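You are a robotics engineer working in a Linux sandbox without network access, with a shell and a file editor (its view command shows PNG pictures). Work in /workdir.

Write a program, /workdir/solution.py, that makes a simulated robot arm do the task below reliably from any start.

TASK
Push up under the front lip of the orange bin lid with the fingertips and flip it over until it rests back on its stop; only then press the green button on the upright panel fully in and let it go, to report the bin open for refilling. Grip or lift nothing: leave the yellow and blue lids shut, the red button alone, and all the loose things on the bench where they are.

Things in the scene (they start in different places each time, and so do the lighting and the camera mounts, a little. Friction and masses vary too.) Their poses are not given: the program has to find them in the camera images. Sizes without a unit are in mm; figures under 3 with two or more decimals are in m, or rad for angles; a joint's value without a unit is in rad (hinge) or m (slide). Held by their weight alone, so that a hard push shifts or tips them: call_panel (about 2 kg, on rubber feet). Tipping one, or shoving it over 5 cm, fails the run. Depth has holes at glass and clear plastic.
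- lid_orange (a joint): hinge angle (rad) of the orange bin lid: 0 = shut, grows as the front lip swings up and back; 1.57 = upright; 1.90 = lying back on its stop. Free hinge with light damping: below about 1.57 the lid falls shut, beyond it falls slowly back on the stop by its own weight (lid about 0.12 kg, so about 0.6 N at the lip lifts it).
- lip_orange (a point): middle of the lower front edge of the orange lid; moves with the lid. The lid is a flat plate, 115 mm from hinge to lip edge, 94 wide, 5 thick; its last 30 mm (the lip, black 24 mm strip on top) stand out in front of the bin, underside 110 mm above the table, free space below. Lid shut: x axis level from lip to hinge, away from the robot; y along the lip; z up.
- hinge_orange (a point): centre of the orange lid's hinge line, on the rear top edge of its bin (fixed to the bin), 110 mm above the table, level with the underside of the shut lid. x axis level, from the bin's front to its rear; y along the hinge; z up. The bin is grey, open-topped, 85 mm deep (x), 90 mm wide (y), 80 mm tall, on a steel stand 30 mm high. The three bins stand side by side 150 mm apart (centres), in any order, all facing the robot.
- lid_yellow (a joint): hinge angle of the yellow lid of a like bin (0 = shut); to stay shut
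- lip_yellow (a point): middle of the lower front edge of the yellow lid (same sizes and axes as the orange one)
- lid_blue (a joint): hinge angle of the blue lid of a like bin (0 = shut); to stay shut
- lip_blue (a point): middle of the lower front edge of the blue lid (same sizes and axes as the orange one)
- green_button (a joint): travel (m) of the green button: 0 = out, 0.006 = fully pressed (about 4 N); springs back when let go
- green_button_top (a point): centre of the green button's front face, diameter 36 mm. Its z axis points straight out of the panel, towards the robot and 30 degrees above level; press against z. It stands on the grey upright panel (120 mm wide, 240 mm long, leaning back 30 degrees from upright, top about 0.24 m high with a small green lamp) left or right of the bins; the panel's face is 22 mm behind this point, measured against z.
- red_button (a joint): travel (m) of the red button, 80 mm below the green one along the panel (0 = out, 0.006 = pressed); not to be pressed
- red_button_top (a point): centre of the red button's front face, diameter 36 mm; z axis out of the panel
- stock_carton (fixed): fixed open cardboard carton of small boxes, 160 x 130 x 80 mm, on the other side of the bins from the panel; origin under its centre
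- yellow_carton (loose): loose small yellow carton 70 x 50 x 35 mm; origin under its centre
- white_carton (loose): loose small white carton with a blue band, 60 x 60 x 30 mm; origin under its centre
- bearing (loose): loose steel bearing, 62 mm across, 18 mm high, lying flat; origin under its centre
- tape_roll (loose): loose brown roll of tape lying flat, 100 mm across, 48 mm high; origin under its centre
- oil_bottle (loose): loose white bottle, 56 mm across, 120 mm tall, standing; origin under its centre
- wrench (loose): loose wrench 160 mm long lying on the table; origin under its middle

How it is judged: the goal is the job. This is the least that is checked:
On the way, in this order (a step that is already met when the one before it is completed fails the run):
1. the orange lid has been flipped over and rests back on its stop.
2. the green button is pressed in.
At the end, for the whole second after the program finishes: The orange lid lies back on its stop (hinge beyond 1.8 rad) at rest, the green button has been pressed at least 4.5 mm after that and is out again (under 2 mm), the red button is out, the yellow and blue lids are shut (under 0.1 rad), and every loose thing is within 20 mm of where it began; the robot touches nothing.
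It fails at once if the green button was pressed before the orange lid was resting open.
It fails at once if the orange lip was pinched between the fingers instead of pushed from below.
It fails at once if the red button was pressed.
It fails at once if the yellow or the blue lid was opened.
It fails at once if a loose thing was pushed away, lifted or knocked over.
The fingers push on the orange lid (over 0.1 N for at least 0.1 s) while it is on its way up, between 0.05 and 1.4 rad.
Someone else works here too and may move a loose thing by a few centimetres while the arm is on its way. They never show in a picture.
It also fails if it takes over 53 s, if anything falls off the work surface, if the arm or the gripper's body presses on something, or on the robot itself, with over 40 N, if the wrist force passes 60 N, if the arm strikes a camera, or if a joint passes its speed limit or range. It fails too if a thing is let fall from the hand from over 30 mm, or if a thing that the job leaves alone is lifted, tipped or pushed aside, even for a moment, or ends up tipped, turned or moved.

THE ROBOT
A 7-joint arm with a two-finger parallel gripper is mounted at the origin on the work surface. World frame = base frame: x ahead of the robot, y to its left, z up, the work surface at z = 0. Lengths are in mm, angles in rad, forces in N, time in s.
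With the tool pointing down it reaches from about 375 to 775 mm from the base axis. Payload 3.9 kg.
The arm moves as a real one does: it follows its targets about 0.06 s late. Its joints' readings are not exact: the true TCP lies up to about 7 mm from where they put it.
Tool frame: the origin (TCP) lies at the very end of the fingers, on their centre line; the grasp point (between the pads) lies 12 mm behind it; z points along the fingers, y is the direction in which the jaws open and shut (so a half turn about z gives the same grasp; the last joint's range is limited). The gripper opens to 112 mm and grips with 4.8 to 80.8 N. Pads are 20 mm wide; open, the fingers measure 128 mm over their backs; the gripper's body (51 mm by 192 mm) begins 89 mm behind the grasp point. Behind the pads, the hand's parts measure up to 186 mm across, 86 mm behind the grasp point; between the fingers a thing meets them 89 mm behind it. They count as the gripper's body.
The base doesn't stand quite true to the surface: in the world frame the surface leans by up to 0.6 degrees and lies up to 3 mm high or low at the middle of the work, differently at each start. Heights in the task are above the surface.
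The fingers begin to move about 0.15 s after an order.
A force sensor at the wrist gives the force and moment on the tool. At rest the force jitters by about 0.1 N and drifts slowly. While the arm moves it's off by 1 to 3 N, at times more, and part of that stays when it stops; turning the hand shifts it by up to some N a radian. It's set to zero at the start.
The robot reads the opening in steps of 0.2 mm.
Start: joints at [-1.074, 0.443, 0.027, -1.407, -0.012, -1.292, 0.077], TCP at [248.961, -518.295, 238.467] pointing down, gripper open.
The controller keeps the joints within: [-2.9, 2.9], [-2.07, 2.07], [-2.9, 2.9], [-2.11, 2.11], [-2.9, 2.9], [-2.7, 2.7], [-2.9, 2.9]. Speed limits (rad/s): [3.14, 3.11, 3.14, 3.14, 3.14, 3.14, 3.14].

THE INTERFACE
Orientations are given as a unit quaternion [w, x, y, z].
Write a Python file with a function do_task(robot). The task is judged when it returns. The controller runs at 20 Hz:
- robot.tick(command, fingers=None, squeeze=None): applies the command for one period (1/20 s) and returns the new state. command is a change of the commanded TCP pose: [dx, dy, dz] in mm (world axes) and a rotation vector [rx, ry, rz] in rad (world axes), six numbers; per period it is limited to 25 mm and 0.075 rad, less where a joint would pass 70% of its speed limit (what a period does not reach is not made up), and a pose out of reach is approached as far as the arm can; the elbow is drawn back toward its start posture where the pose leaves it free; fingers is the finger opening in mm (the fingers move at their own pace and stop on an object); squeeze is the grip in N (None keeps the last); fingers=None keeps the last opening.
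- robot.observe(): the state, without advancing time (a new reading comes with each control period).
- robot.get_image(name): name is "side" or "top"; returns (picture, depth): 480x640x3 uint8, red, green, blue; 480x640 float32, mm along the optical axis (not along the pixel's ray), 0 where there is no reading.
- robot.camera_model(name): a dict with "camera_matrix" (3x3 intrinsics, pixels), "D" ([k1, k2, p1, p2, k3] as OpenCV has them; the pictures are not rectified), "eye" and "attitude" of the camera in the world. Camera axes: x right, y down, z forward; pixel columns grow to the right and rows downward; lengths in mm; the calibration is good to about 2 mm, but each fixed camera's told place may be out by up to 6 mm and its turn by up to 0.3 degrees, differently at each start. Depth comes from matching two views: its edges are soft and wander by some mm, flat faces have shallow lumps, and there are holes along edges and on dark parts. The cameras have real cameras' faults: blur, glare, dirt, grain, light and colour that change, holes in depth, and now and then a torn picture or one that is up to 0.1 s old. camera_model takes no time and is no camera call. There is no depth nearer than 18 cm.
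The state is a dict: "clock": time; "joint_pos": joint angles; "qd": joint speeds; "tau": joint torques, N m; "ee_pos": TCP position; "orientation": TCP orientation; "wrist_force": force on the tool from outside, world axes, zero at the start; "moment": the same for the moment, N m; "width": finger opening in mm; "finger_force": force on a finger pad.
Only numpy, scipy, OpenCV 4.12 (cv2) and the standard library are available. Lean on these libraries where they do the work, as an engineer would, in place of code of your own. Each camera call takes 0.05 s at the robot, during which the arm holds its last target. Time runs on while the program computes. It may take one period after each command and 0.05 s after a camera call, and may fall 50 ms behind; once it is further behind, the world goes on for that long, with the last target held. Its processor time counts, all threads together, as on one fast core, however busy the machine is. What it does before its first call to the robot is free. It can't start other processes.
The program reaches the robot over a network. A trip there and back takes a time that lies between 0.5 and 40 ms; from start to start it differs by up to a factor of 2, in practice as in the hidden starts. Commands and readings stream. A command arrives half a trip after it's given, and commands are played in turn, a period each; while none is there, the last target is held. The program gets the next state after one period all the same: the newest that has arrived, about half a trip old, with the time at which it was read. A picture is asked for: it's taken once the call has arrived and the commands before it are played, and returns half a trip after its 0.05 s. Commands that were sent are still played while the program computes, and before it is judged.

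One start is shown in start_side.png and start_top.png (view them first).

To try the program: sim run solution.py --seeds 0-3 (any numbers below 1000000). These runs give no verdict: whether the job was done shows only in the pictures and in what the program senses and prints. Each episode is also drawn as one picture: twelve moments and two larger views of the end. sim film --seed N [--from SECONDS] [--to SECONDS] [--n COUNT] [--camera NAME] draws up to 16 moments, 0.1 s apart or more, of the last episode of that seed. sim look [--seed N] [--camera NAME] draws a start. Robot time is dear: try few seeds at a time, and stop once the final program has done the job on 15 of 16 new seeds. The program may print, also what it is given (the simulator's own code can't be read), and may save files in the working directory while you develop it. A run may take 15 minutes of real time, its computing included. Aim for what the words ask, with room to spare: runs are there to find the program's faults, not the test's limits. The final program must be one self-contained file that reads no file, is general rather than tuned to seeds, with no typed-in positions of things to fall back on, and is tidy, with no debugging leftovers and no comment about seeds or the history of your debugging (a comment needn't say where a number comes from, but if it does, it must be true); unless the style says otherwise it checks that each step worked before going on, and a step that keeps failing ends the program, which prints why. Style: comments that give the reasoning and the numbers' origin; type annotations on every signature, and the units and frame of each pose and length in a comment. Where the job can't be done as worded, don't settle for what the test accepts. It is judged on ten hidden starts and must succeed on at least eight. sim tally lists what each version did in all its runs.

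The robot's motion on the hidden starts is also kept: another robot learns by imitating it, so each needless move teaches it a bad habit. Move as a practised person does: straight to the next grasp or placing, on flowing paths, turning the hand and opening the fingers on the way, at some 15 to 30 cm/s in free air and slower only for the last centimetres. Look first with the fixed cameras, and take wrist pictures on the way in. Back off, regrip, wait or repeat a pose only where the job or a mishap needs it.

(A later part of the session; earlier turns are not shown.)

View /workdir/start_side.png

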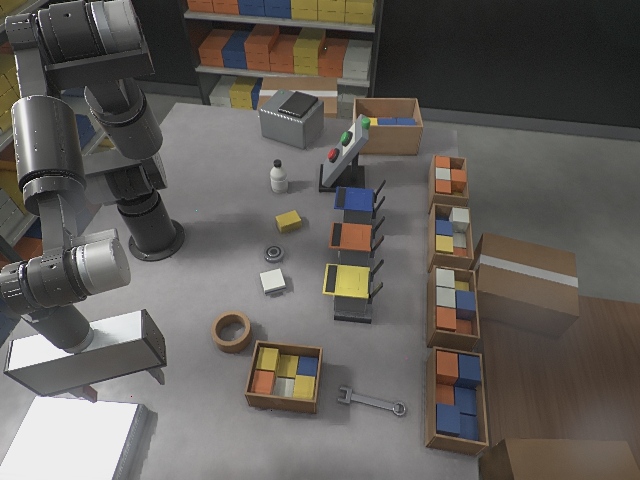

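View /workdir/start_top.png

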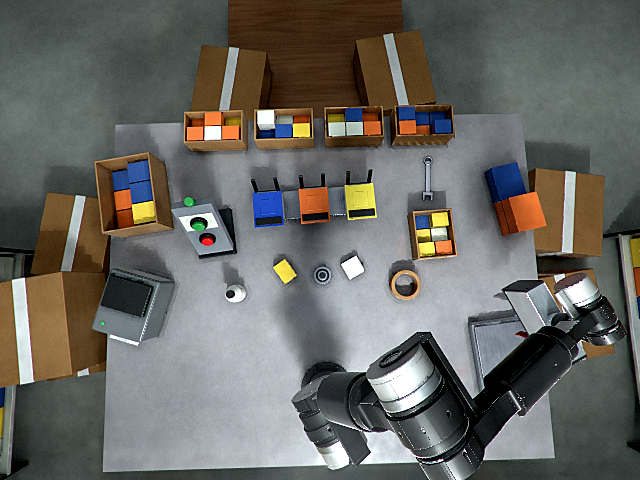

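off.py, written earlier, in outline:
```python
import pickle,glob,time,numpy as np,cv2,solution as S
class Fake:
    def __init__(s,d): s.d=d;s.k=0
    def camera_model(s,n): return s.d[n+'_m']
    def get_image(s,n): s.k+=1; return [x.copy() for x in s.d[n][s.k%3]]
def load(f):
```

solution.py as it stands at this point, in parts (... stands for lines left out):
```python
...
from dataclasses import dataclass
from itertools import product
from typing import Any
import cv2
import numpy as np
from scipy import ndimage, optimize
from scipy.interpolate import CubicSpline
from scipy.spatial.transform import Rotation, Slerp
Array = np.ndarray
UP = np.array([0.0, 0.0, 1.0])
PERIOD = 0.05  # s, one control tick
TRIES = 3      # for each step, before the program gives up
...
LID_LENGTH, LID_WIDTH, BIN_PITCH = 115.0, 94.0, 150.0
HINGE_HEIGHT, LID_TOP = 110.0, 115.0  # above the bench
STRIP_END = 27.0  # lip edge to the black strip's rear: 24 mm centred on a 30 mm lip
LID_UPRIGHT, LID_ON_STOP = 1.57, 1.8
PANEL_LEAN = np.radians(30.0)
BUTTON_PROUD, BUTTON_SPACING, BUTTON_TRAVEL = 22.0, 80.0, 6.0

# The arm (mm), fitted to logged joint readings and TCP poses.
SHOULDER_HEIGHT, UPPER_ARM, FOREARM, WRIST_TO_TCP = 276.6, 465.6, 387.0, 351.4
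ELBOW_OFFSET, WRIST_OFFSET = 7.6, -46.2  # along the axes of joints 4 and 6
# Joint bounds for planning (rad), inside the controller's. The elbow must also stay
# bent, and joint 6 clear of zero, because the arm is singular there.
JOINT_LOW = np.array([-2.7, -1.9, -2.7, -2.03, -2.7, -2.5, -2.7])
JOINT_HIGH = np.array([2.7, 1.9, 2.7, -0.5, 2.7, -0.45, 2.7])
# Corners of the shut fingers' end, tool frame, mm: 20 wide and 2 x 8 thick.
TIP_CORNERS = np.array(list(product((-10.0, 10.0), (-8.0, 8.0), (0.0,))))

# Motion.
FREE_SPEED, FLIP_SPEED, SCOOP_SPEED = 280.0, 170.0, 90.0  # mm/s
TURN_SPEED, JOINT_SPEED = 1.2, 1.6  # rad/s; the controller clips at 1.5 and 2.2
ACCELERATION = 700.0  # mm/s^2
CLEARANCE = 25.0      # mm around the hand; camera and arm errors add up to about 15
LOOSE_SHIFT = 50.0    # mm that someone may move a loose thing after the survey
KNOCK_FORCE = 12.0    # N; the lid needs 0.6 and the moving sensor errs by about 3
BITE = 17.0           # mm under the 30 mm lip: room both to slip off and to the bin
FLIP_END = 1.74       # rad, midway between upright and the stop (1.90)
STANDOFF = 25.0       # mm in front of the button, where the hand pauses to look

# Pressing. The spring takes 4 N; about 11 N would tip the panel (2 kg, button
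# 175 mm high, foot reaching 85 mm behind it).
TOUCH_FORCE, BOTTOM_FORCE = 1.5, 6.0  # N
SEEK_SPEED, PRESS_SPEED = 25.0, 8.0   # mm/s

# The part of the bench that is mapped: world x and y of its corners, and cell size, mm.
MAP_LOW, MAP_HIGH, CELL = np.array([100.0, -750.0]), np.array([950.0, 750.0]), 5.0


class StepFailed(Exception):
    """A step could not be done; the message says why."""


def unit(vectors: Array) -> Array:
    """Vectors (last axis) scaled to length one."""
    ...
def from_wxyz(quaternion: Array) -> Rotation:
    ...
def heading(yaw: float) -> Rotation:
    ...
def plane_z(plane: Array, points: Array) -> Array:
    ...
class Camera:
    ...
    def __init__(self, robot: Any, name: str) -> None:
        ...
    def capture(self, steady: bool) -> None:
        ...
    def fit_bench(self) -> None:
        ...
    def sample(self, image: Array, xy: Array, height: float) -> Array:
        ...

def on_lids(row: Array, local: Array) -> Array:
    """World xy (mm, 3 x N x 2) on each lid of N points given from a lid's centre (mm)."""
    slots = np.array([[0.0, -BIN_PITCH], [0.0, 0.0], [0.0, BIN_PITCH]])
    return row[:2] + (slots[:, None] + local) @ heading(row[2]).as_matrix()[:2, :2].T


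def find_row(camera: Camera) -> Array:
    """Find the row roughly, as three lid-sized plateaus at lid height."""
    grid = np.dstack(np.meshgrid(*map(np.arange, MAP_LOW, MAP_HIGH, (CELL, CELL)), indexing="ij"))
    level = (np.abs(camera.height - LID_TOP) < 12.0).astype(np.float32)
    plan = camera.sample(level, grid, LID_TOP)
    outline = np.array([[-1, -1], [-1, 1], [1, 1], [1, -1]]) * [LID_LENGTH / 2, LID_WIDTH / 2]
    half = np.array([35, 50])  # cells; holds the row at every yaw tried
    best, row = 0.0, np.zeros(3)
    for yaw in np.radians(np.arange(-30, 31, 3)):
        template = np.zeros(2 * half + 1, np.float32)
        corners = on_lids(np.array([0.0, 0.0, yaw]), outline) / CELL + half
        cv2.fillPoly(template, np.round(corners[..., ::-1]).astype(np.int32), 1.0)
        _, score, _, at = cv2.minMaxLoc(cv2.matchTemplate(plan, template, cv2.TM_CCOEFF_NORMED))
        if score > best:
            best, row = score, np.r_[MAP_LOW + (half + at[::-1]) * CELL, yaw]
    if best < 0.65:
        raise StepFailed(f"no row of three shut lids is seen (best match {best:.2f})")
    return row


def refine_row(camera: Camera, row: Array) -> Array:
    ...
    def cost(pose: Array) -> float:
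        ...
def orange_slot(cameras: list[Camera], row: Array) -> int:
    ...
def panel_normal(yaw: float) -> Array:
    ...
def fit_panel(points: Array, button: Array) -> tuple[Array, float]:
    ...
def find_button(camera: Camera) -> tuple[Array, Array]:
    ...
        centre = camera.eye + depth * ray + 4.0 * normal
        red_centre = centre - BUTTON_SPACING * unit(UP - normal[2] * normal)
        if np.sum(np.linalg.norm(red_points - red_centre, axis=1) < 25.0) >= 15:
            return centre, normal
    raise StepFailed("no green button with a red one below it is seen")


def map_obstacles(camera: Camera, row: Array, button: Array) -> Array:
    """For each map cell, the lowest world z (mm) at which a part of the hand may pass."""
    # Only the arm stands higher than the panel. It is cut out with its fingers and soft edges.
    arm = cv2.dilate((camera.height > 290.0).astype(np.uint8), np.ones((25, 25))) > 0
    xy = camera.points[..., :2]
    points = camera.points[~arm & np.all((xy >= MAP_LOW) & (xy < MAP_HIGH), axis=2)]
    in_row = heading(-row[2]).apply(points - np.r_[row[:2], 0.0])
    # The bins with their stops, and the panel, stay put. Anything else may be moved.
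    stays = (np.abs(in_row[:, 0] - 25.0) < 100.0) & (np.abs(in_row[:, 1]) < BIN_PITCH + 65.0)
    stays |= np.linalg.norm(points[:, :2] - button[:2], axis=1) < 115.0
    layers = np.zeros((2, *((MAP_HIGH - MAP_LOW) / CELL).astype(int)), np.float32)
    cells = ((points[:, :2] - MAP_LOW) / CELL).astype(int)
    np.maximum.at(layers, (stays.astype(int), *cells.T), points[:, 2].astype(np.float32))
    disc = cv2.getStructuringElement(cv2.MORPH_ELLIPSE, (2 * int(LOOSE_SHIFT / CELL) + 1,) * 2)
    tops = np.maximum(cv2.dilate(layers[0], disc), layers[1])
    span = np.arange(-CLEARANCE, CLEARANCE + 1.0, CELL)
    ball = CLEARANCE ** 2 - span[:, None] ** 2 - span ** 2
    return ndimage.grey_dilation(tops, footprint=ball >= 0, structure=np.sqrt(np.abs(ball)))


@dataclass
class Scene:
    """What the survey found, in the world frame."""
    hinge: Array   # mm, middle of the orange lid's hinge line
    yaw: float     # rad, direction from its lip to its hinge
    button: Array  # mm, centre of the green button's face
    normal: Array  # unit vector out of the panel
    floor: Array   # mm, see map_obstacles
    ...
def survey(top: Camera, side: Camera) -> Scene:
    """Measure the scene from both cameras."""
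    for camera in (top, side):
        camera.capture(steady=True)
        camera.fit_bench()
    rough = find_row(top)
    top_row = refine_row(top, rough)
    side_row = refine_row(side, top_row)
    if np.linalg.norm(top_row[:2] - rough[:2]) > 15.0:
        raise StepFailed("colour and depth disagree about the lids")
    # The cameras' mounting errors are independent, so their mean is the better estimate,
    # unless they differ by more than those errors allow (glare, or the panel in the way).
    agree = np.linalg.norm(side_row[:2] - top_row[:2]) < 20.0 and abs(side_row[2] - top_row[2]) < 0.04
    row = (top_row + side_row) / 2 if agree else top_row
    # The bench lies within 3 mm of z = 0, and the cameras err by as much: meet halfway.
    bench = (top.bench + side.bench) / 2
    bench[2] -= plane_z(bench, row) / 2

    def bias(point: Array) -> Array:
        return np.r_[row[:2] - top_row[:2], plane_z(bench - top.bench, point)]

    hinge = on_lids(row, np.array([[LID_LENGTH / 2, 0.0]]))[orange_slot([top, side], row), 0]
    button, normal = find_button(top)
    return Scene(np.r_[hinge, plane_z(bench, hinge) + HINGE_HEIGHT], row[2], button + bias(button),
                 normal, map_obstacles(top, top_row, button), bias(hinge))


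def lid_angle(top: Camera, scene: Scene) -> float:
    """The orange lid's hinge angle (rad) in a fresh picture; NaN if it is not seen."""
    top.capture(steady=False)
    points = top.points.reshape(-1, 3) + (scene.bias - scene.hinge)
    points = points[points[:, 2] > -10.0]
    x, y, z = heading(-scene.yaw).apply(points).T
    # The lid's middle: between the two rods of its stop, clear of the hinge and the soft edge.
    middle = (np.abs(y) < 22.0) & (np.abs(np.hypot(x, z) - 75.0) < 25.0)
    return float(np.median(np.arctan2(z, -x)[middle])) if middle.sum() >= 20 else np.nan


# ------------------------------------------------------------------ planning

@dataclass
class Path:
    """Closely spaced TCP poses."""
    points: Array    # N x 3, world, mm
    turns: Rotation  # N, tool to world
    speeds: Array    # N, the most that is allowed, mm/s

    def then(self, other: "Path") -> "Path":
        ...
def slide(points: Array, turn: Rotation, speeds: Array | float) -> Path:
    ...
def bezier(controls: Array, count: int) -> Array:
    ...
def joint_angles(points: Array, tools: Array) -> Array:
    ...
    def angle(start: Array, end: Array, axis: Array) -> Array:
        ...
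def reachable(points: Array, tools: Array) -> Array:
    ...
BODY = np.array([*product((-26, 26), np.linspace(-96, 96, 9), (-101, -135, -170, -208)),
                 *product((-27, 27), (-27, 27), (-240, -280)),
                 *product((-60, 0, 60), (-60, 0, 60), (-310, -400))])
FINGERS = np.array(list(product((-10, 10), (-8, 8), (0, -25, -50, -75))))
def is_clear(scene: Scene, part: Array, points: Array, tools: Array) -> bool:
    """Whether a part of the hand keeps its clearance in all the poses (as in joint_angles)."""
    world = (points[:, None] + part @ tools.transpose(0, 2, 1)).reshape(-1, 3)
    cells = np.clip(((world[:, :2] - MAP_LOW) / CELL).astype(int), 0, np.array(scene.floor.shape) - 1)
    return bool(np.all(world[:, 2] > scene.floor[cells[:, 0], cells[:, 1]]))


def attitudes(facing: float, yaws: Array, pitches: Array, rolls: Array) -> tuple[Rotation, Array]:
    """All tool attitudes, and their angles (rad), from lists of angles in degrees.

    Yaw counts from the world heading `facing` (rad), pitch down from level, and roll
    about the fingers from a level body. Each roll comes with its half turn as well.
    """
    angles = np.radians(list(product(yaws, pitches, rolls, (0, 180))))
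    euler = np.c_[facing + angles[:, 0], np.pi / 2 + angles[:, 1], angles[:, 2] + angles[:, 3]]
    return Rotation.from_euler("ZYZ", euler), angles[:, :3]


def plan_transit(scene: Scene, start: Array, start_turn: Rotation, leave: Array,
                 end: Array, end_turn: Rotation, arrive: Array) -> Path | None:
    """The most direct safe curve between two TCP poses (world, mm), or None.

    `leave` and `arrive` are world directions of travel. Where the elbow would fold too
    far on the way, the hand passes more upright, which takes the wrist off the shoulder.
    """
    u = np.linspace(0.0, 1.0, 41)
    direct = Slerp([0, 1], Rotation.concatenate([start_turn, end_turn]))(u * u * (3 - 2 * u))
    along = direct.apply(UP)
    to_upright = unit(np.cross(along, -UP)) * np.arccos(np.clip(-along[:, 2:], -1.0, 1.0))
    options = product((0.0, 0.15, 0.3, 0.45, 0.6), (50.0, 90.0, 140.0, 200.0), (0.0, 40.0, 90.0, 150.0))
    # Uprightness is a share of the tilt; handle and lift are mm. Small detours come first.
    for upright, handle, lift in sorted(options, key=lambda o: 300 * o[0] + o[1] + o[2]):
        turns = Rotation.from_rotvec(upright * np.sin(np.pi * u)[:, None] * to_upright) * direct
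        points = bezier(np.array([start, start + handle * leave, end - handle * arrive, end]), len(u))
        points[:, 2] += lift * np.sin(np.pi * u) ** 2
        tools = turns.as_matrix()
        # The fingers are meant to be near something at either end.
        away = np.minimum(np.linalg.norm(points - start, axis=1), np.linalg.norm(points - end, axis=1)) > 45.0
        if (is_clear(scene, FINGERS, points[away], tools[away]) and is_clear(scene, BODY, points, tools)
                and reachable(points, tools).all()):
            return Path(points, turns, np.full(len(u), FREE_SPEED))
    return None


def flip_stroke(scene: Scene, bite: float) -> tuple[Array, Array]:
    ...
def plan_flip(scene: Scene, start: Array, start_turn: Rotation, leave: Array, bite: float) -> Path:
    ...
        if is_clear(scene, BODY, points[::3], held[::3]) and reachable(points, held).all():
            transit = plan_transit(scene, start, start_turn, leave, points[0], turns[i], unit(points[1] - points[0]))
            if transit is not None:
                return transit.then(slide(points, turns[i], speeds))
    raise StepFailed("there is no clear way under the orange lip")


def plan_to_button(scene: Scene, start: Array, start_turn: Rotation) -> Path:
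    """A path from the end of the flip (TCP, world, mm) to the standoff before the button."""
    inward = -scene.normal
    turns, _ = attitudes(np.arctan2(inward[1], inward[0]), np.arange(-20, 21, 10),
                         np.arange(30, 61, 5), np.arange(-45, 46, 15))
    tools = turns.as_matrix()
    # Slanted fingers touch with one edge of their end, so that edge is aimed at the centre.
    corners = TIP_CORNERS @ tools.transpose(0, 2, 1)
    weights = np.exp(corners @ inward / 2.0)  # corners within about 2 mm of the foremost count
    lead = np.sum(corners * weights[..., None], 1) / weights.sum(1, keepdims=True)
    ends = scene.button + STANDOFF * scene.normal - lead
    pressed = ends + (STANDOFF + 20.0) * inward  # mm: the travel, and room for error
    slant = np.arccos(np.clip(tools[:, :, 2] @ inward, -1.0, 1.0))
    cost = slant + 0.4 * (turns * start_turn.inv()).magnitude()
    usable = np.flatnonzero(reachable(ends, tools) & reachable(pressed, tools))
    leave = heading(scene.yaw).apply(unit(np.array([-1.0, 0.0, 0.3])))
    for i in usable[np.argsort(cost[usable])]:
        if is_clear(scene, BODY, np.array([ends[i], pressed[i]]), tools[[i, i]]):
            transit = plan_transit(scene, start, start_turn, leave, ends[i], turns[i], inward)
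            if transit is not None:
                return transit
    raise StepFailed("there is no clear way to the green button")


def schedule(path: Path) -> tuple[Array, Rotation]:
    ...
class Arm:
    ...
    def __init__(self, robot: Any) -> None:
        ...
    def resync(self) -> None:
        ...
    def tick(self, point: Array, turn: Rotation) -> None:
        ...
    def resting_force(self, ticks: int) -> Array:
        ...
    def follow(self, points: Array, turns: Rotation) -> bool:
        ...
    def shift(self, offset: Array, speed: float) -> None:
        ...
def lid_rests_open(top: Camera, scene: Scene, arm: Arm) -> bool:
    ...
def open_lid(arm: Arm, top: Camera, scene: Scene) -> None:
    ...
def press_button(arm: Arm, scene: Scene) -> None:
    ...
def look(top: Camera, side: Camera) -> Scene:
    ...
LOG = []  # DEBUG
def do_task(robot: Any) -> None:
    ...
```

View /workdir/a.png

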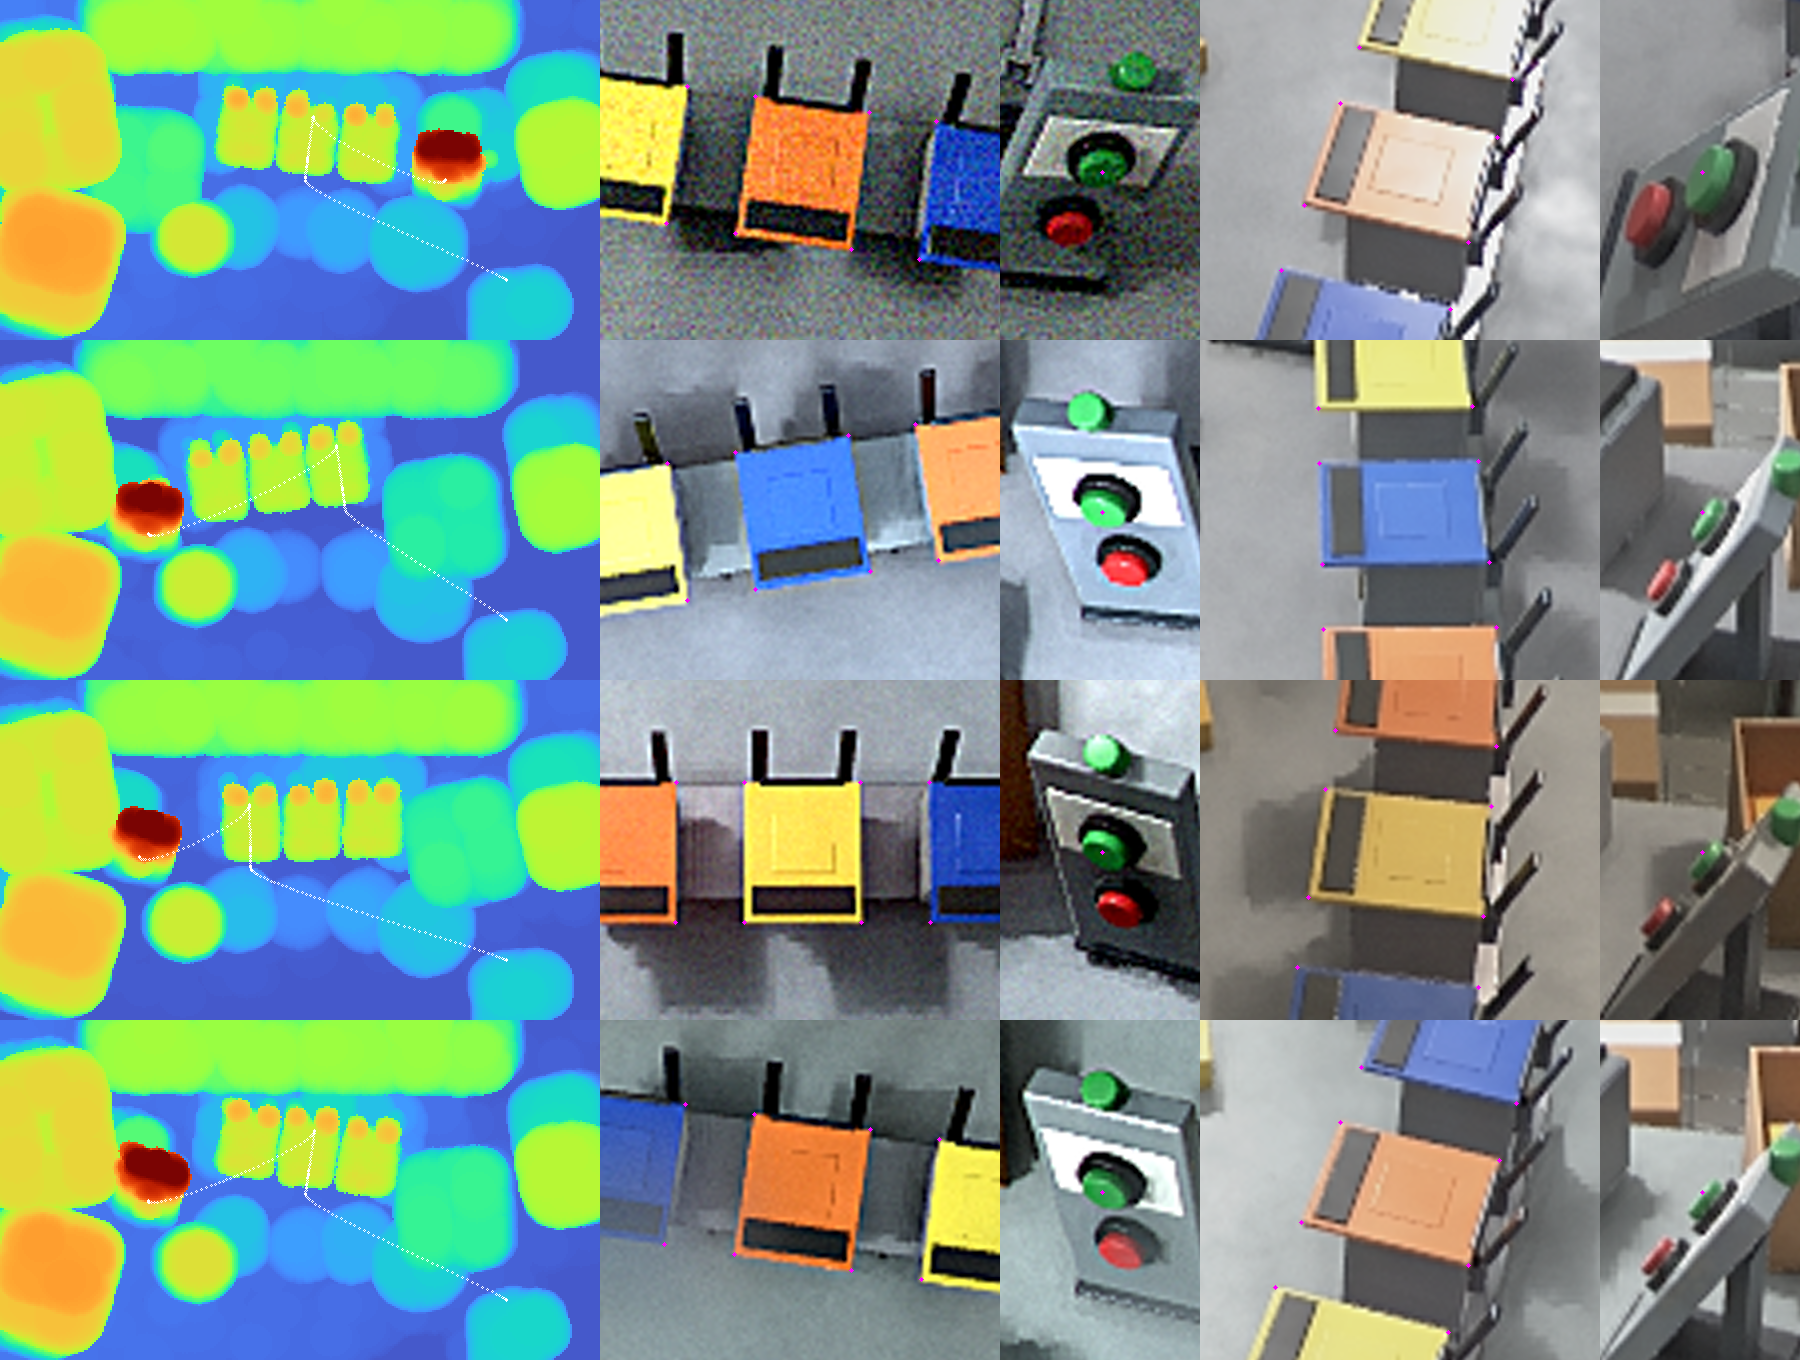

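```bash
cd /workdir; cat > t.py <<'E'
from off import *
np.set_printoptions(linewidth=200,suppress=True)
ys=np.arange(-80,81,10);ps=np.arange(20,81,10)
for P in ([510,0,98],[545,0,85],[505,130,98]):
    t,a=S.attitudes(0,ys,ps,[0]);q=S.joint_angles(np.tile(np.array(P,float),(len(a),1)),t.as_matrix())
    print(P,ys);print(q[::2,3].reshape(len(ys),-1).T.round(2))
print(q[::2,4].reshape(len(ys),-1).T.round(1));print(q[::2,5].reshape(len(ys),-1).T.round(1));print(q[::2,6].reshape(len(ys),-1).T.round(1))
E
python3 t.py
```

```text
[510, 0, 98] [-80 -70 -60 -50 -40 -30 -20 -10   0  10  20  30  40  50  60  70  80]
[[-1.82 -1.99 -2.16 -2.32 -2.46 -2.59 -2.69 -2.74 -2.72 -2.64 -2.52 -2.38 -2.23 -2.08 -1.93 -1.77 -1.62]
 [-1.86 -2.02 -2.18 -2.33 -2.46 -2.57 -2.66 -2.7  -2.68 -2.6  -2.49 -2.36 -2.23 -2.09 -1.95 -1.81 -1.67]
 [-1.89 -2.03 -2.17 -2.31 -2.43 -2.52 -2.58 -2.6  -2.57 -2.5  -2.4  -2.3  -2.19 -2.07 -1.95 -1.83 -1.71]
 [-1.9  -2.03 -2.15 -2.26 -2.36 -2.44 -2.48 -2.48 -2.41 -2.33 -2.27 -2.21 -2.13 -2.04 -1.94 -1.84 -1.74]
 [-1.9  -2.   -2.09 -2.18 -2.26 -2.33 -2.38 -2.4  -2.23 -2.22 -2.17 -2.12 -2.06 -2.   -1.92 -1.84 -1.76]
 [-1.88 -1.94 -2.01 -2.06 -2.11 -2.14 -2.16 -2.17 -2.15 -2.12 -2.08 -2.04 -1.99 -1.94 -1.89 -1.83 -1.78]
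 [-1.84 -1.87 -1.9  -1.93 -1.95 -1.96 -1.97 -1.97 -1.97 -1.96 -1.94 -1.92 -1.9  -1.88 -1.85 -1.82 -1.79]]
[545, 0, 85] [-80 -70 -60 -50 -40 -30 -20 -10   0  10  20  30  40  50  60  70  80]
[[-1.73 -1.9  -2.08 -2.24 -2.38 -2.51 -2.6  -2.64 -2.62 -2.55 -2.44 -2.3  -2.15 -2.   -1.84 -1.68 -1.52]
 [-1.77 -1.93 -2.1  -2.25 -2.38 -2.49 -2.57 -2.61 -2.59 -2.52 -2.41 -2.28 -2.15 -2.01 -1.87 -1.72 -1.57]
 [-1.8  -1.95 -2.09 -2.23 -2.35 -2.44 -2.5  -2.52 -2.49 -2.42 -2.33 -2.22 -2.11 -2.   -1.87 -1.74 -1.61]
 [-1.81 -1.94 -2.06 -2.18 -2.28 -2.36 -2.41 -2.4  -2.34 -2.26 -2.2  -2.13 -2.05 -1.96 -1.86 -1.76 -1.65]
 [-1.81 -1.91 -2.01 -2.1  -2.18 -2.25 -2.3  -2.32 -2.15 -2.15 -2.09 -2.04 -1.98 -1.92 -1.84 -1.76 -1.67]
 [-1.79 -1.86 -1.92 -1.98 -2.03 -2.06 -2.08 -2.09 -2.07 -2.04 -2.   -1.96 -1.91 -1.86 -1.81 -1.75 -1.69]
 [-1.75 -1.78 -1.81 -1.84 -1.86 -1.88 -1.88 -1.89 -1.88 -1.87 -1.86 -1.84 -1.82 -1.79 -1.76 -1.73 -1.7 ]]
[505, 130, 98] [-80 -70 -60 -50 -40 -30 -20 -10   0  10  20  30  40  50  60  70  80]
[[-1.54 -1.72 -1.89 -2.06 -2.22 -2.38 -2.51 -2.62 -2.7  -2.71 -2.65 -2.55 -2.42 -2.27 -2.12 -1.97 -1.82]
 [-1.6  -1.76 -1.92 -2.08 -2.24 -2.38 -2.5  -2.6  -2.66 -2.66 -2.61 -2.52 -2.39 -2.26 -2.13 -1.99 -1.84]
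 [-1.65 -1.79 -1.94 -2.08 -2.22 -2.35 -2.46 -2.53 -2.57 -2.56 -2.51 -2.42 -2.32 -2.21 -2.1  -1.98 -1.86]
 [-1.69 -1.82 -1.94 -2.06 -2.18 -2.29 -2.38 -2.44 -2.46 -2.42 -2.33 -2.27 -2.21 -2.14 -2.05 -1.96 -1.86]
 [-1.73 -1.83 -1.92 -2.02 -2.11 -2.19 -2.27 -2.33 -2.37 -2.23 -2.25 -2.17 -2.12 -2.06 -2.   -1.93 -1.85]
 [-1.75 -1.82 -1.88 -1.95 -2.01 -2.06 -2.1  -2.13 -2.14 -2.13 -2.1  -2.07 -2.03 -1.98 -1.94 -1.88 -1.83]
 [-1.76 -1.79 -1.83 -1.86 -1.88 -1.91 -1.92 -1.93 -1.94 -1.94 -1.93 -1.92 -1.9  -1.88 -1.86 -1.83 -1.8 ]]
[[-0.8 -1.  -1.1 -1.3 -1.5 -1.7 -2.  -2.4 -2.8  3.1  2.7  2.3  2.   1.8  1.6  1.4  1.2]
 [-0.8 -0.9 -1.  -1.2 -1.4 -1.7 -2.  -2.4 -2.8  3.1  2.7  2.3  2.   1.7  1.5  1.3  1.1]
 [-0.7 -0.8 -1.  -1.1 -1.3 -1.6 -2.  -2.4 -2.8  3.1  2.6  2.2  1.9  1.6  1.4  1.2  1. ]
 [-0.6 -0.7 -0.8 -1.  -1.2 -1.4 -1.7 -2.1 -2.6  3.   2.3  1.8  1.5  1.3  1.1  1.   0.9]
 [-0.5 -0.6 -0.7 -0.8 -0.9 -1.  -1.2 -1.4 -1.6  0.1  0.2  0.7  0.8  0.8  0.8  0.8  0.7]
 [-0.4 -0.4 -0.5 -0.5 -0.5 -0.6 -0.5 -0.5 -0.4 -0.2  0.   0.2  0.3  0.4  0.5  0.5  0.5]
 [-0.2 -0.2 -0.2 -0.2 -0.2 -0.2 -0.2 -0.2 -0.1 -0.   0.   0.1  0.1  0.2  0.2  0.2  0.2]]
[[-1.6 -1.5 -1.4 -1.3 -1.2 -1.2 -1.3 -1.4 -1.6 -1.7 -1.6 -1.4 -1.3 -1.2 -1.2 -1.3 -1.4]
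 [-1.5 -1.4 -1.2 -1.1 -1.1 -1.  -1.  -1.1 -1.2 -1.2 -1.1 -1.  -1.  -1.  -1.  -1.1 -1.2]
 [-1.3 -1.2 -1.1 -1.  -0.9 -0.8 -0.8 -0.7 -0.7 -0.7 -0.7 -0.7 -0.7 -0.8 -0.9 -1.  -1.1]
 [-1.2 -1.1 -1.  -0.9 -0.8 -0.6 -0.5 -0.4 -0.4 -0.3 -0.3 -0.3 -0.5 -0.6 -0.7 -0.8 -1. ]
 [-1.1 -1.  -0.9 -0.8 -0.7 -0.6 -0.4 -0.3 -0.2 -0.1 -0.1 -0.2 -0.4 -0.5 -0.6 -0.8 -0.9]
 [-1.  -0.9 -0.8 -0.8 -0.7 -0.6 -0.5 -0.4 -0.4 -0.4 -0.4 -0.4 -0.5 -0.6 -0.7 -0.7 -0.8]
 [-0.9 -0.9 -0.8 -0.8 -0.8 -0.7 -0.7 -0.7 -0.7 -0.6 -0.6 -0.7 -0.7 -0.7 -0.8 -0.8 -0.8]]
[[-0.5 -0.4 -0.3 -0.2 -0.1  0.   0.1  0.2  0.2 -0.  -0.2 -0.2 -0.1  0.1  0.2  0.4  0.5]
 [-0.5 -0.5 -0.4 -0.4 -0.3 -0.1 -0.   0.   0.  -0.  -0.   0.   0.2  0.3  0.4  0.5  0.6]
 [-0.6 -0.6 -0.6 -0.5 -0.5 -0.4 -0.3 -0.2 -0.1  0.   0.1  0.3  0.5  0.6  0.7  0.7  0.8]
 [-0.7 -0.7 -0.7 -0.7 -0.7 -0.7 -0.6 -0.5 -0.3  0.1  0.6  0.9  1.   1.   1.   1.   1. ]
 [-0.8 -0.9 -1.  -1.  -1.1 -1.1 -1.2 -1.2 -1.2  3.   2.9  2.1  1.8  1.6  1.5  1.3  1.2]
 [-1.  -1.1 -1.2 -1.3 -1.5 -1.7 -1.8 -2.1 -2.4 -2.8  3.1  2.7  2.4  2.1  1.9  1.7  1.5]
 [-1.2 -1.3 -1.5 -1.7 -1.9 -2.  -2.3 -2.5 -2.7 -2.9  3.1  2.9  2.6  2.4  2.2  2.   1.8]]
```

```bash
cd /workdir; cat > ed.py <<'E'
import re
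s=open('solution.py').read()
def rep(a,b):
    global s
    assert s.count(a)==1,a
    s=s.replace(a,b)
def between(a,b,new):
    global s
    i=s.index(a);j=s.index(b,i);s=s[:i]+new+s[j:]
rep("-2.7, -2.03,","-2.7, -2.05,")
rep("CLEARANCE = 25.0      # mm around the hand; camera and arm errors add up to about 15","CLEARANCE = 20.0      # mm around the hand: the arm errs by up to 7, the cameras by about 5")
rep('''def find_row(camera: Camera) -> Array:
    """Find the row roughly, as three lid-sized plateaus at lid height."""
    grid = np.dstack(np.meshgrid(*map(np.arange, MAP_LOW, MAP_HIGH, (CELL, CELL)), indexing="ij"))
''','''def find_row(camera: Camera) -> Array:
    """Find the row roughly, as three lid-sized plateaus at lid height."""
''')
rep("camera.sample(level, grid, LID_TOP)","camera.sample(level, GRID, LID_TOP)")
rep("np.array([950.0, 750.0]), 5.0\n","np.array([950.0, 750.0]), 5.0\nGRID = np.dstack(np.meshgrid(*map(np.arange, MAP_LOW, MAP_HIGH, (CELL, CELL)), indexing=\"ij\"))\n")
between("def map_obstacles","@dataclass\nclass Scene",'''def map_obstacles(top: Camera, bias: Array, row: Array, lid_z: float, button: Array) -> Array:
    """For each cell of GRID, the lowest world z (mm) at which a part of the hand may pass.

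    `bias` (mm) corrects the camera's points; lid_z and button are in the world, mm.
    """
    # Only the arm stands higher than the panel. It is cut out with its fingers and soft edges.
    arm = cv2.dilate((top.height > 290.0).astype(np.uint8), np.ones((25, 25))) > 0
    points = top.points[~arm] + bias
    cells = np.round((points[:, :2] - MAP_LOW) / CELL)
    mapped = np.all((cells >= 0) & (cells < GRID.shape[:2]), axis=1)
    tops = np.zeros(GRID.shape[:2])
    np.maximum.at(tops, tuple(cells[mapped].astype(int).T), points[mapped, 2])
    x, y = np.moveaxis((GRID - row[:2]) @ heading(row[2]).as_matrix()[:2, :2], 2, 0)
    by_lids = (np.abs(x) < LID_LENGTH / 2 + 20.0) & (np.abs(y) < BIN_PITCH + LID_WIDTH / 2 + 20.0)
    by_stops = (np.abs(x - LID_LENGTH / 2 - 30.0) < 35.0) & (np.abs(y) < BIN_PITCH + LID_WIDTH / 2 + 20.0)
    by_panel = np.linalg.norm(GRID - button[:2], axis=2) < 115.0
    # The bins and the panel stay put. Anything else may be moved after the survey.
    disc = cv2.getStructuringElement(cv2.MORPH_ELLIPSE, (2 * int(LOOSE_SHIFT / CELL) + 1,) * 2)
    loose = cv2.dilate(np.where(by_lids | by_stops | by_panel, 0.0, tops), disc)
    # The hand works closest to the lids, so they are drawn to size instead of with soft edges.
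    from_middle = np.abs(np.abs(np.abs(y) - BIN_PITCH / 2) - BIN_PITCH / 2)
    lids = by_lids & (np.abs(x) < LID_LENGTH / 2) & (from_middle < LID_WIDTH / 2)
    tops = np.max([loose, tops * (by_stops | by_panel), lid_z * lids], axis=0)
    span = np.arange(-CLEARANCE, CLEARANCE + 1.0, CELL)
    ball = CLEARANCE ** 2 - span[:, None] ** 2 - span ** 2
    return ndimage.grey_dilation(tops, footprint=ball >= 0, structure=np.sqrt(np.abs(ball)))


''')
between("    return Scene(np.r_","\n\n\ndef lid_angle",'''    button += bias(button)
    floor = map_obstacles(top, bias(row), row, plane_z(bench, row) + LID_TOP, button)
    return Scene(np.r_[hinge, plane_z(bench, hinge) + HINGE_HEIGHT], row[2], button, normal, floor, bias(hinge))''')
between("BODY = np","def attitudes",'''BODY = np.array([*product((-26, 26), np.linspace(-96, 96, 13), (-101, -118, -140, -170, -208)),
                 *product((-9, 9), (-96, 96), (-101, -118, -140, -170, -208)),
                 *product((-27, 27), (-27, 27), (-240, -280)),
                 *product((-60, 0, 60), (-60, 0, 60), (-310, -400))])
FINGERS = np.array(list(product((-10, 10), (-8, 8), (0, -25, -50, -75))))


def is_clear(scene: Scene, part: Array, points: Array, tools: Array) -> Array:
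    """For each pose (as in joint_angles), whether a part of the hand keeps its clearance."""
    world = points[:, None] + part @ tools.transpose(0, 2, 1)
    cells = np.clip(np.round((world[..., :2] - MAP_LOW) / CELL).astype(int), 0, np.array(GRID.shape[:2]) - 1)
    return np.all(world[..., 2] > scene.floor[cells[..., 0], cells[..., 1]], axis=1)


''')
between("    options = product((0.0, 0.15","def plan_to_button",'''    bump = np.sin(np.pi * u)[:, None]
    # Uprightness is a share of the tilt; the curve's handles and its lift are mm.
    uprights, handles, lifts = np.linspace(0.0, 0.9, 7), (50.0, 90.0, 140.0), (0.0, 40.0, 90.0, 150.0)
    turns = [Rotation.from_rotvec(upright * bump * to_upright) * direct for upright in uprights]
    curves = [bezier(np.array([start, start + handle * leave, end - handle * arrive, end]), len(u))
              + lift * bump ** 2 * UP for handle, lift in product(handles, lifts)]
    options = list(product(range(len(turns)), range(len(curves))))
    points = np.array([curves[j] for _, j in options])
    tools = np.repeat([turn.as_matrix() for turn in turns], len(curves), axis=0)
    in_reach = reachable(points.reshape(-1, 3), tools.reshape(-1, 3, 3)).reshape(len(options), -1).all(1)
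    detour = [300 * upright + handle + lift for upright, handle, lift in product(uprights, handles, lifts)]
    for i in sorted(np.flatnonzero(in_reach), key=detour.__getitem__):
        # The fingers are meant to be near something at either end.
        near_end = np.linalg.norm(points[i, :, None] - [start, end], axis=2).min(1) < 45.0
        if (np.all(near_end | is_clear(scene, FINGERS, points[i], tools[i]))
                and is_clear(scene, BODY, points[i], tools[i]).all()):
            return Path(points[i], turns[options[i][0]], np.full(len(u), FREE_SPEED))
    return None


def flip_stroke(bite: float, dip: float) -> tuple[Array, Array]:
    """Points (mm) and speeds (mm/s) of the fingertips' leading corner through the flip.

    The points are from the hinge, x towards the bin's rear and z up. The corner scoops in
    `dip` mm below the lid, `bite` mm past the lip's edge, and rises on an arc about the hinge.
    """
    angle = np.linspace(0.0, FLIP_END, 36)
    # Above the bin's rim there is room to move 8 mm further in from the edge.
    radius = LID_LENGTH - bite - np.interp(angle, (0.5, 1.1), (0.0, 8.0))
    arc = np.c_[-radius * np.cos(angle), np.zeros_like(angle), radius * np.sin(angle)]
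    inner, front = bite - LID_LENGTH, -LID_LENGTH - 25.0
    scoop = bezier(np.array([[front, 0.0, 12.0 - dip], [front + 16.0, 0.0, -dip - 3.0],
                             [inner, 0.0, -dip - 6.0], [inner, 0.0, 8.0 - dip]]), 16)
    rise = np.linspace(scoop[-1], arc[0], int(dip / 4))[1:-1]
    speeds = np.r_[np.full(len(scoop) + len(rise), SCOOP_SPEED),
                   np.interp(angle, (0.1, 0.4), (SCOOP_SPEED, FLIP_SPEED))]
    return np.vstack([scoop, rise, arc]), speeds


def plan_flip(scene: Scene, start: Array, start_turn: Rotation, leave: Array, bite: float) -> Path:
    """One flowing path from a TCP pose (world, mm), under the lip and over the top.

    The flatter the fingers lie across the lip, the more they push from below. Flat fingers
    pointing straight at the bin would put the wrist nearer the shoulder than the elbow can
    fold, so the hand comes in diagonally, as flat as reach and clearance allow.
    """
    turns, angles = attitudes(scene.yaw, np.arange(-66, 67, 3), np.arange(18, 51, 4), np.arange(-50, 51, 10))
    yaw, pitch, roll = angles.T
    tools, to_world = turns.as_matrix(), heading(scene.yaw).as_matrix()
    slope = np.tan(pitch) / np.cos(yaw)  # of the fingers, seen along the lip
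    corners = TIP_CORNERS @ (to_world.T @ tools).transpose(0, 2, 1)  # from the TCP, the lid's axes
    lead = corners[np.arange(len(tools)), np.argmax(corners @ [1.0, 0.0, 0.3], axis=1)]
    corners -= lead[:, None]
    # Sloping fingers driven against the lip's edge would wedge by friction. They dip far enough
    # to meet it only on the way up, even if it is 5 mm nearer and 4 mm lower than measured.
    dip = np.max(corners[..., 2] + (corners[..., 0] + bite + 5.0) * slope[:, None], axis=1) + 4.0
    dip = np.maximum(dip, 20.0)
    # Aiming 15 mm past the lip's middle brings the hand's body off the neighbouring lid.
    origins = scene.hinge + (np.outer(15.0 * np.sin(yaw), [0.0, 1.0, 0.0]) - lead) @ to_world.T
    lowest = origins + np.outer(-dip, UP) + (bite - LID_LENGTH) * to_world[:, 0]
    usable = np.flatnonzero(reachable(lowest - 30.0 * to_world[:, 0], tools))
    usable = usable[is_clear(scene, BODY, lowest[usable], tools[usable])]
    cost = np.arctan(slope) + 0.1 * (np.abs(roll) + np.abs(yaw)) + 0.1 * (turns * start_turn.inv()).magnitude()
    for i in usable[np.argsort(cost[usable])]:
        stroke, speeds = flip_stroke(bite, dip[i])
        points = origins[i] + stroke @ to_world.T
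        held = np.broadcast_to(tools[i], (len(points), 3, 3))
        if is_clear(scene, BODY, points, held).all() and reachable(points, held).all():
            transit = plan_transit(scene, start, start_turn, leave, points[0], turns[i], unit(points[1] - points[0]))
            if transit is not None:
                return transit.then(slide(points, turns[i], speeds))
    raise StepFailed("there is no clear way under the orange lip")


''')
rep("tools[[i, i]]):","tools[[i, i]]).all():")
open('solution.py','w').write(s)
E
python3 ed.py; cat > syn.py <<'E'
from off import *
cv2.setNumThreads(1)
import sys
cnt=[0];pt=S.plan_transit
def w(*a): cnt[0]+=1; return pt(*a)
S.plan_transit=w
for f in sorted(glob.glob('data/[%s]*.pkl'%(sys.argv[1] if sys.argv[1:] else 'c'))):
  r=Fake(load(f));top,side=S.Camera(r,'top'),S.Camera(r,'side')
  for k in range(3):
    S.orange_slot=lambda *a:k
    sc=S.survey(top,side);t=time.process_time();cnt[0]=0
    try:
        fl=S.plan_flip(sc,P0,R0,S.unit(S.unit(sc.hinge-P0)+.3*S.UP),17);c1=cnt[0];t1=time.process_time();on=S.plan_to_button(sc,fl.points[-1],fl.turns[-1]);a=S.schedule(fl);b=S.schedule(on)
        print(f[5:],k,sc.hinge.round(),round(sc.yaw,2),sc.button.round(),desc(fl.turns[-1],sc.yaw),desc(on.turns[-1]),len(a[0]),len(b[0]),'z',fl.points[:,2].min().round(),fl.points[:,2].max().round(),on.points[:,2].max().round(),c1,cnt[0]-c1,round(t1-t,2),round(time.process_time()-t1,2))
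    except S.StepFailed as e: print(f,k,sc.hinge.round(),round(sc.yaw,2),e,cnt)
E
export OMP_NUM_THREADS=1 OPENBLAS_NUM_THREADS=1; python3 syn.py
```

```text
c358333.pkl 0 [ 634. -173.  109.] -0.12 [ 524. -365.  189.] [ 45.  26. -30.  35.] [  4.  30. -45.  30.] 79 28 z 77.0 238.0 213.0 1 1 0.06 0.01
c358333.pkl 1 [652. -24. 110.] -0.12 [ 524. -365.  189.] [ 63.  26. -40.  47.] [  4.  30. -45.  30.] 92 38 z 79.0 238.0 217.0 1 1 0.04 0.01
c358333.pkl 2 [671. 125. 112.] -0.12 [ 524. -365.  189.] [-48.  34.   0.  45.] [ -6.  35. -30.  35.] 104 63 z 76.0 242.0 211.0 2 1 0.06 0.01
c359790.pkl 0 [678. -94. 107.] 0.14 [494. 376. 192.] [ 30.  18. -10.  21.] [ -7.  45. -30.  45.] 83 51 z 75.0 238.0 246.0 1 129 0.06 0.53
c359790.pkl 1 [658.  54. 107.] 0.14 [494. 376. 192.] [ 54.  22. -40.  35.] [ -7.  45. -30.  45.] 93 46 z 80.0 238.0 213.0 2 15 0.05 0.07
c359790.pkl 2 [638. 203. 108.] 0.14 [494. 376. 192.] [ 66.  38. -30.  62.] [ -7.  45. -30.  45.] 109 42 z 60.0 240.0 254.0 1 8 0.05 0.04
c360861.pkl 0 [ 641. -177.  109.] 0.02 [530. 395. 190.] [ 30.  18. -10.  21.] [-14.  35. -15.  36.] 77 57 z 77.0 238.0 210.0 1 181 0.05 0.79
c360861.pkl 1 [638. -27. 109.] 0.02 [530. 395. 190.] [ 54.  26. -40.  40.] [-14.  35. -15.  36.] 89 48 z 80.0 238.0 214.0 1 29 0.05 0.14
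c360861.pkl 2 [634. 123. 109.] 0.02 [530. 395. 190.] [-66.  38.  50.  62.] [-14.  30.  15.  31.] 108 35 z 61.0 329.0 255.0 26 1 0.22 0.01
c366891.pkl 0 [ 643. -178.  110.] -0.15 [522. 372. 199.] [ 45.  18. -10.  25.] [-15.  35. -15.  36.] 79 56 z 78.0 238.0 218.0 2 160 0.06 0.7
c366891.pkl 1 [665. -30. 111.] -0.15 [522. 372. 199.] [ 63.  26. -40.  47.] [-15.  35. -15.  36.] 92 48 z 80.0 238.0 221.0 1 24 0.05 0.12
c366891.pkl 2 [687. 119. 112.] -0.15 [522. 372. 199.] [-39.  50.  30.  57.] [-15.  30.  45.  31.] 108 35 z 65.0 331.0 258.0 1 1 0.07 0.01
```

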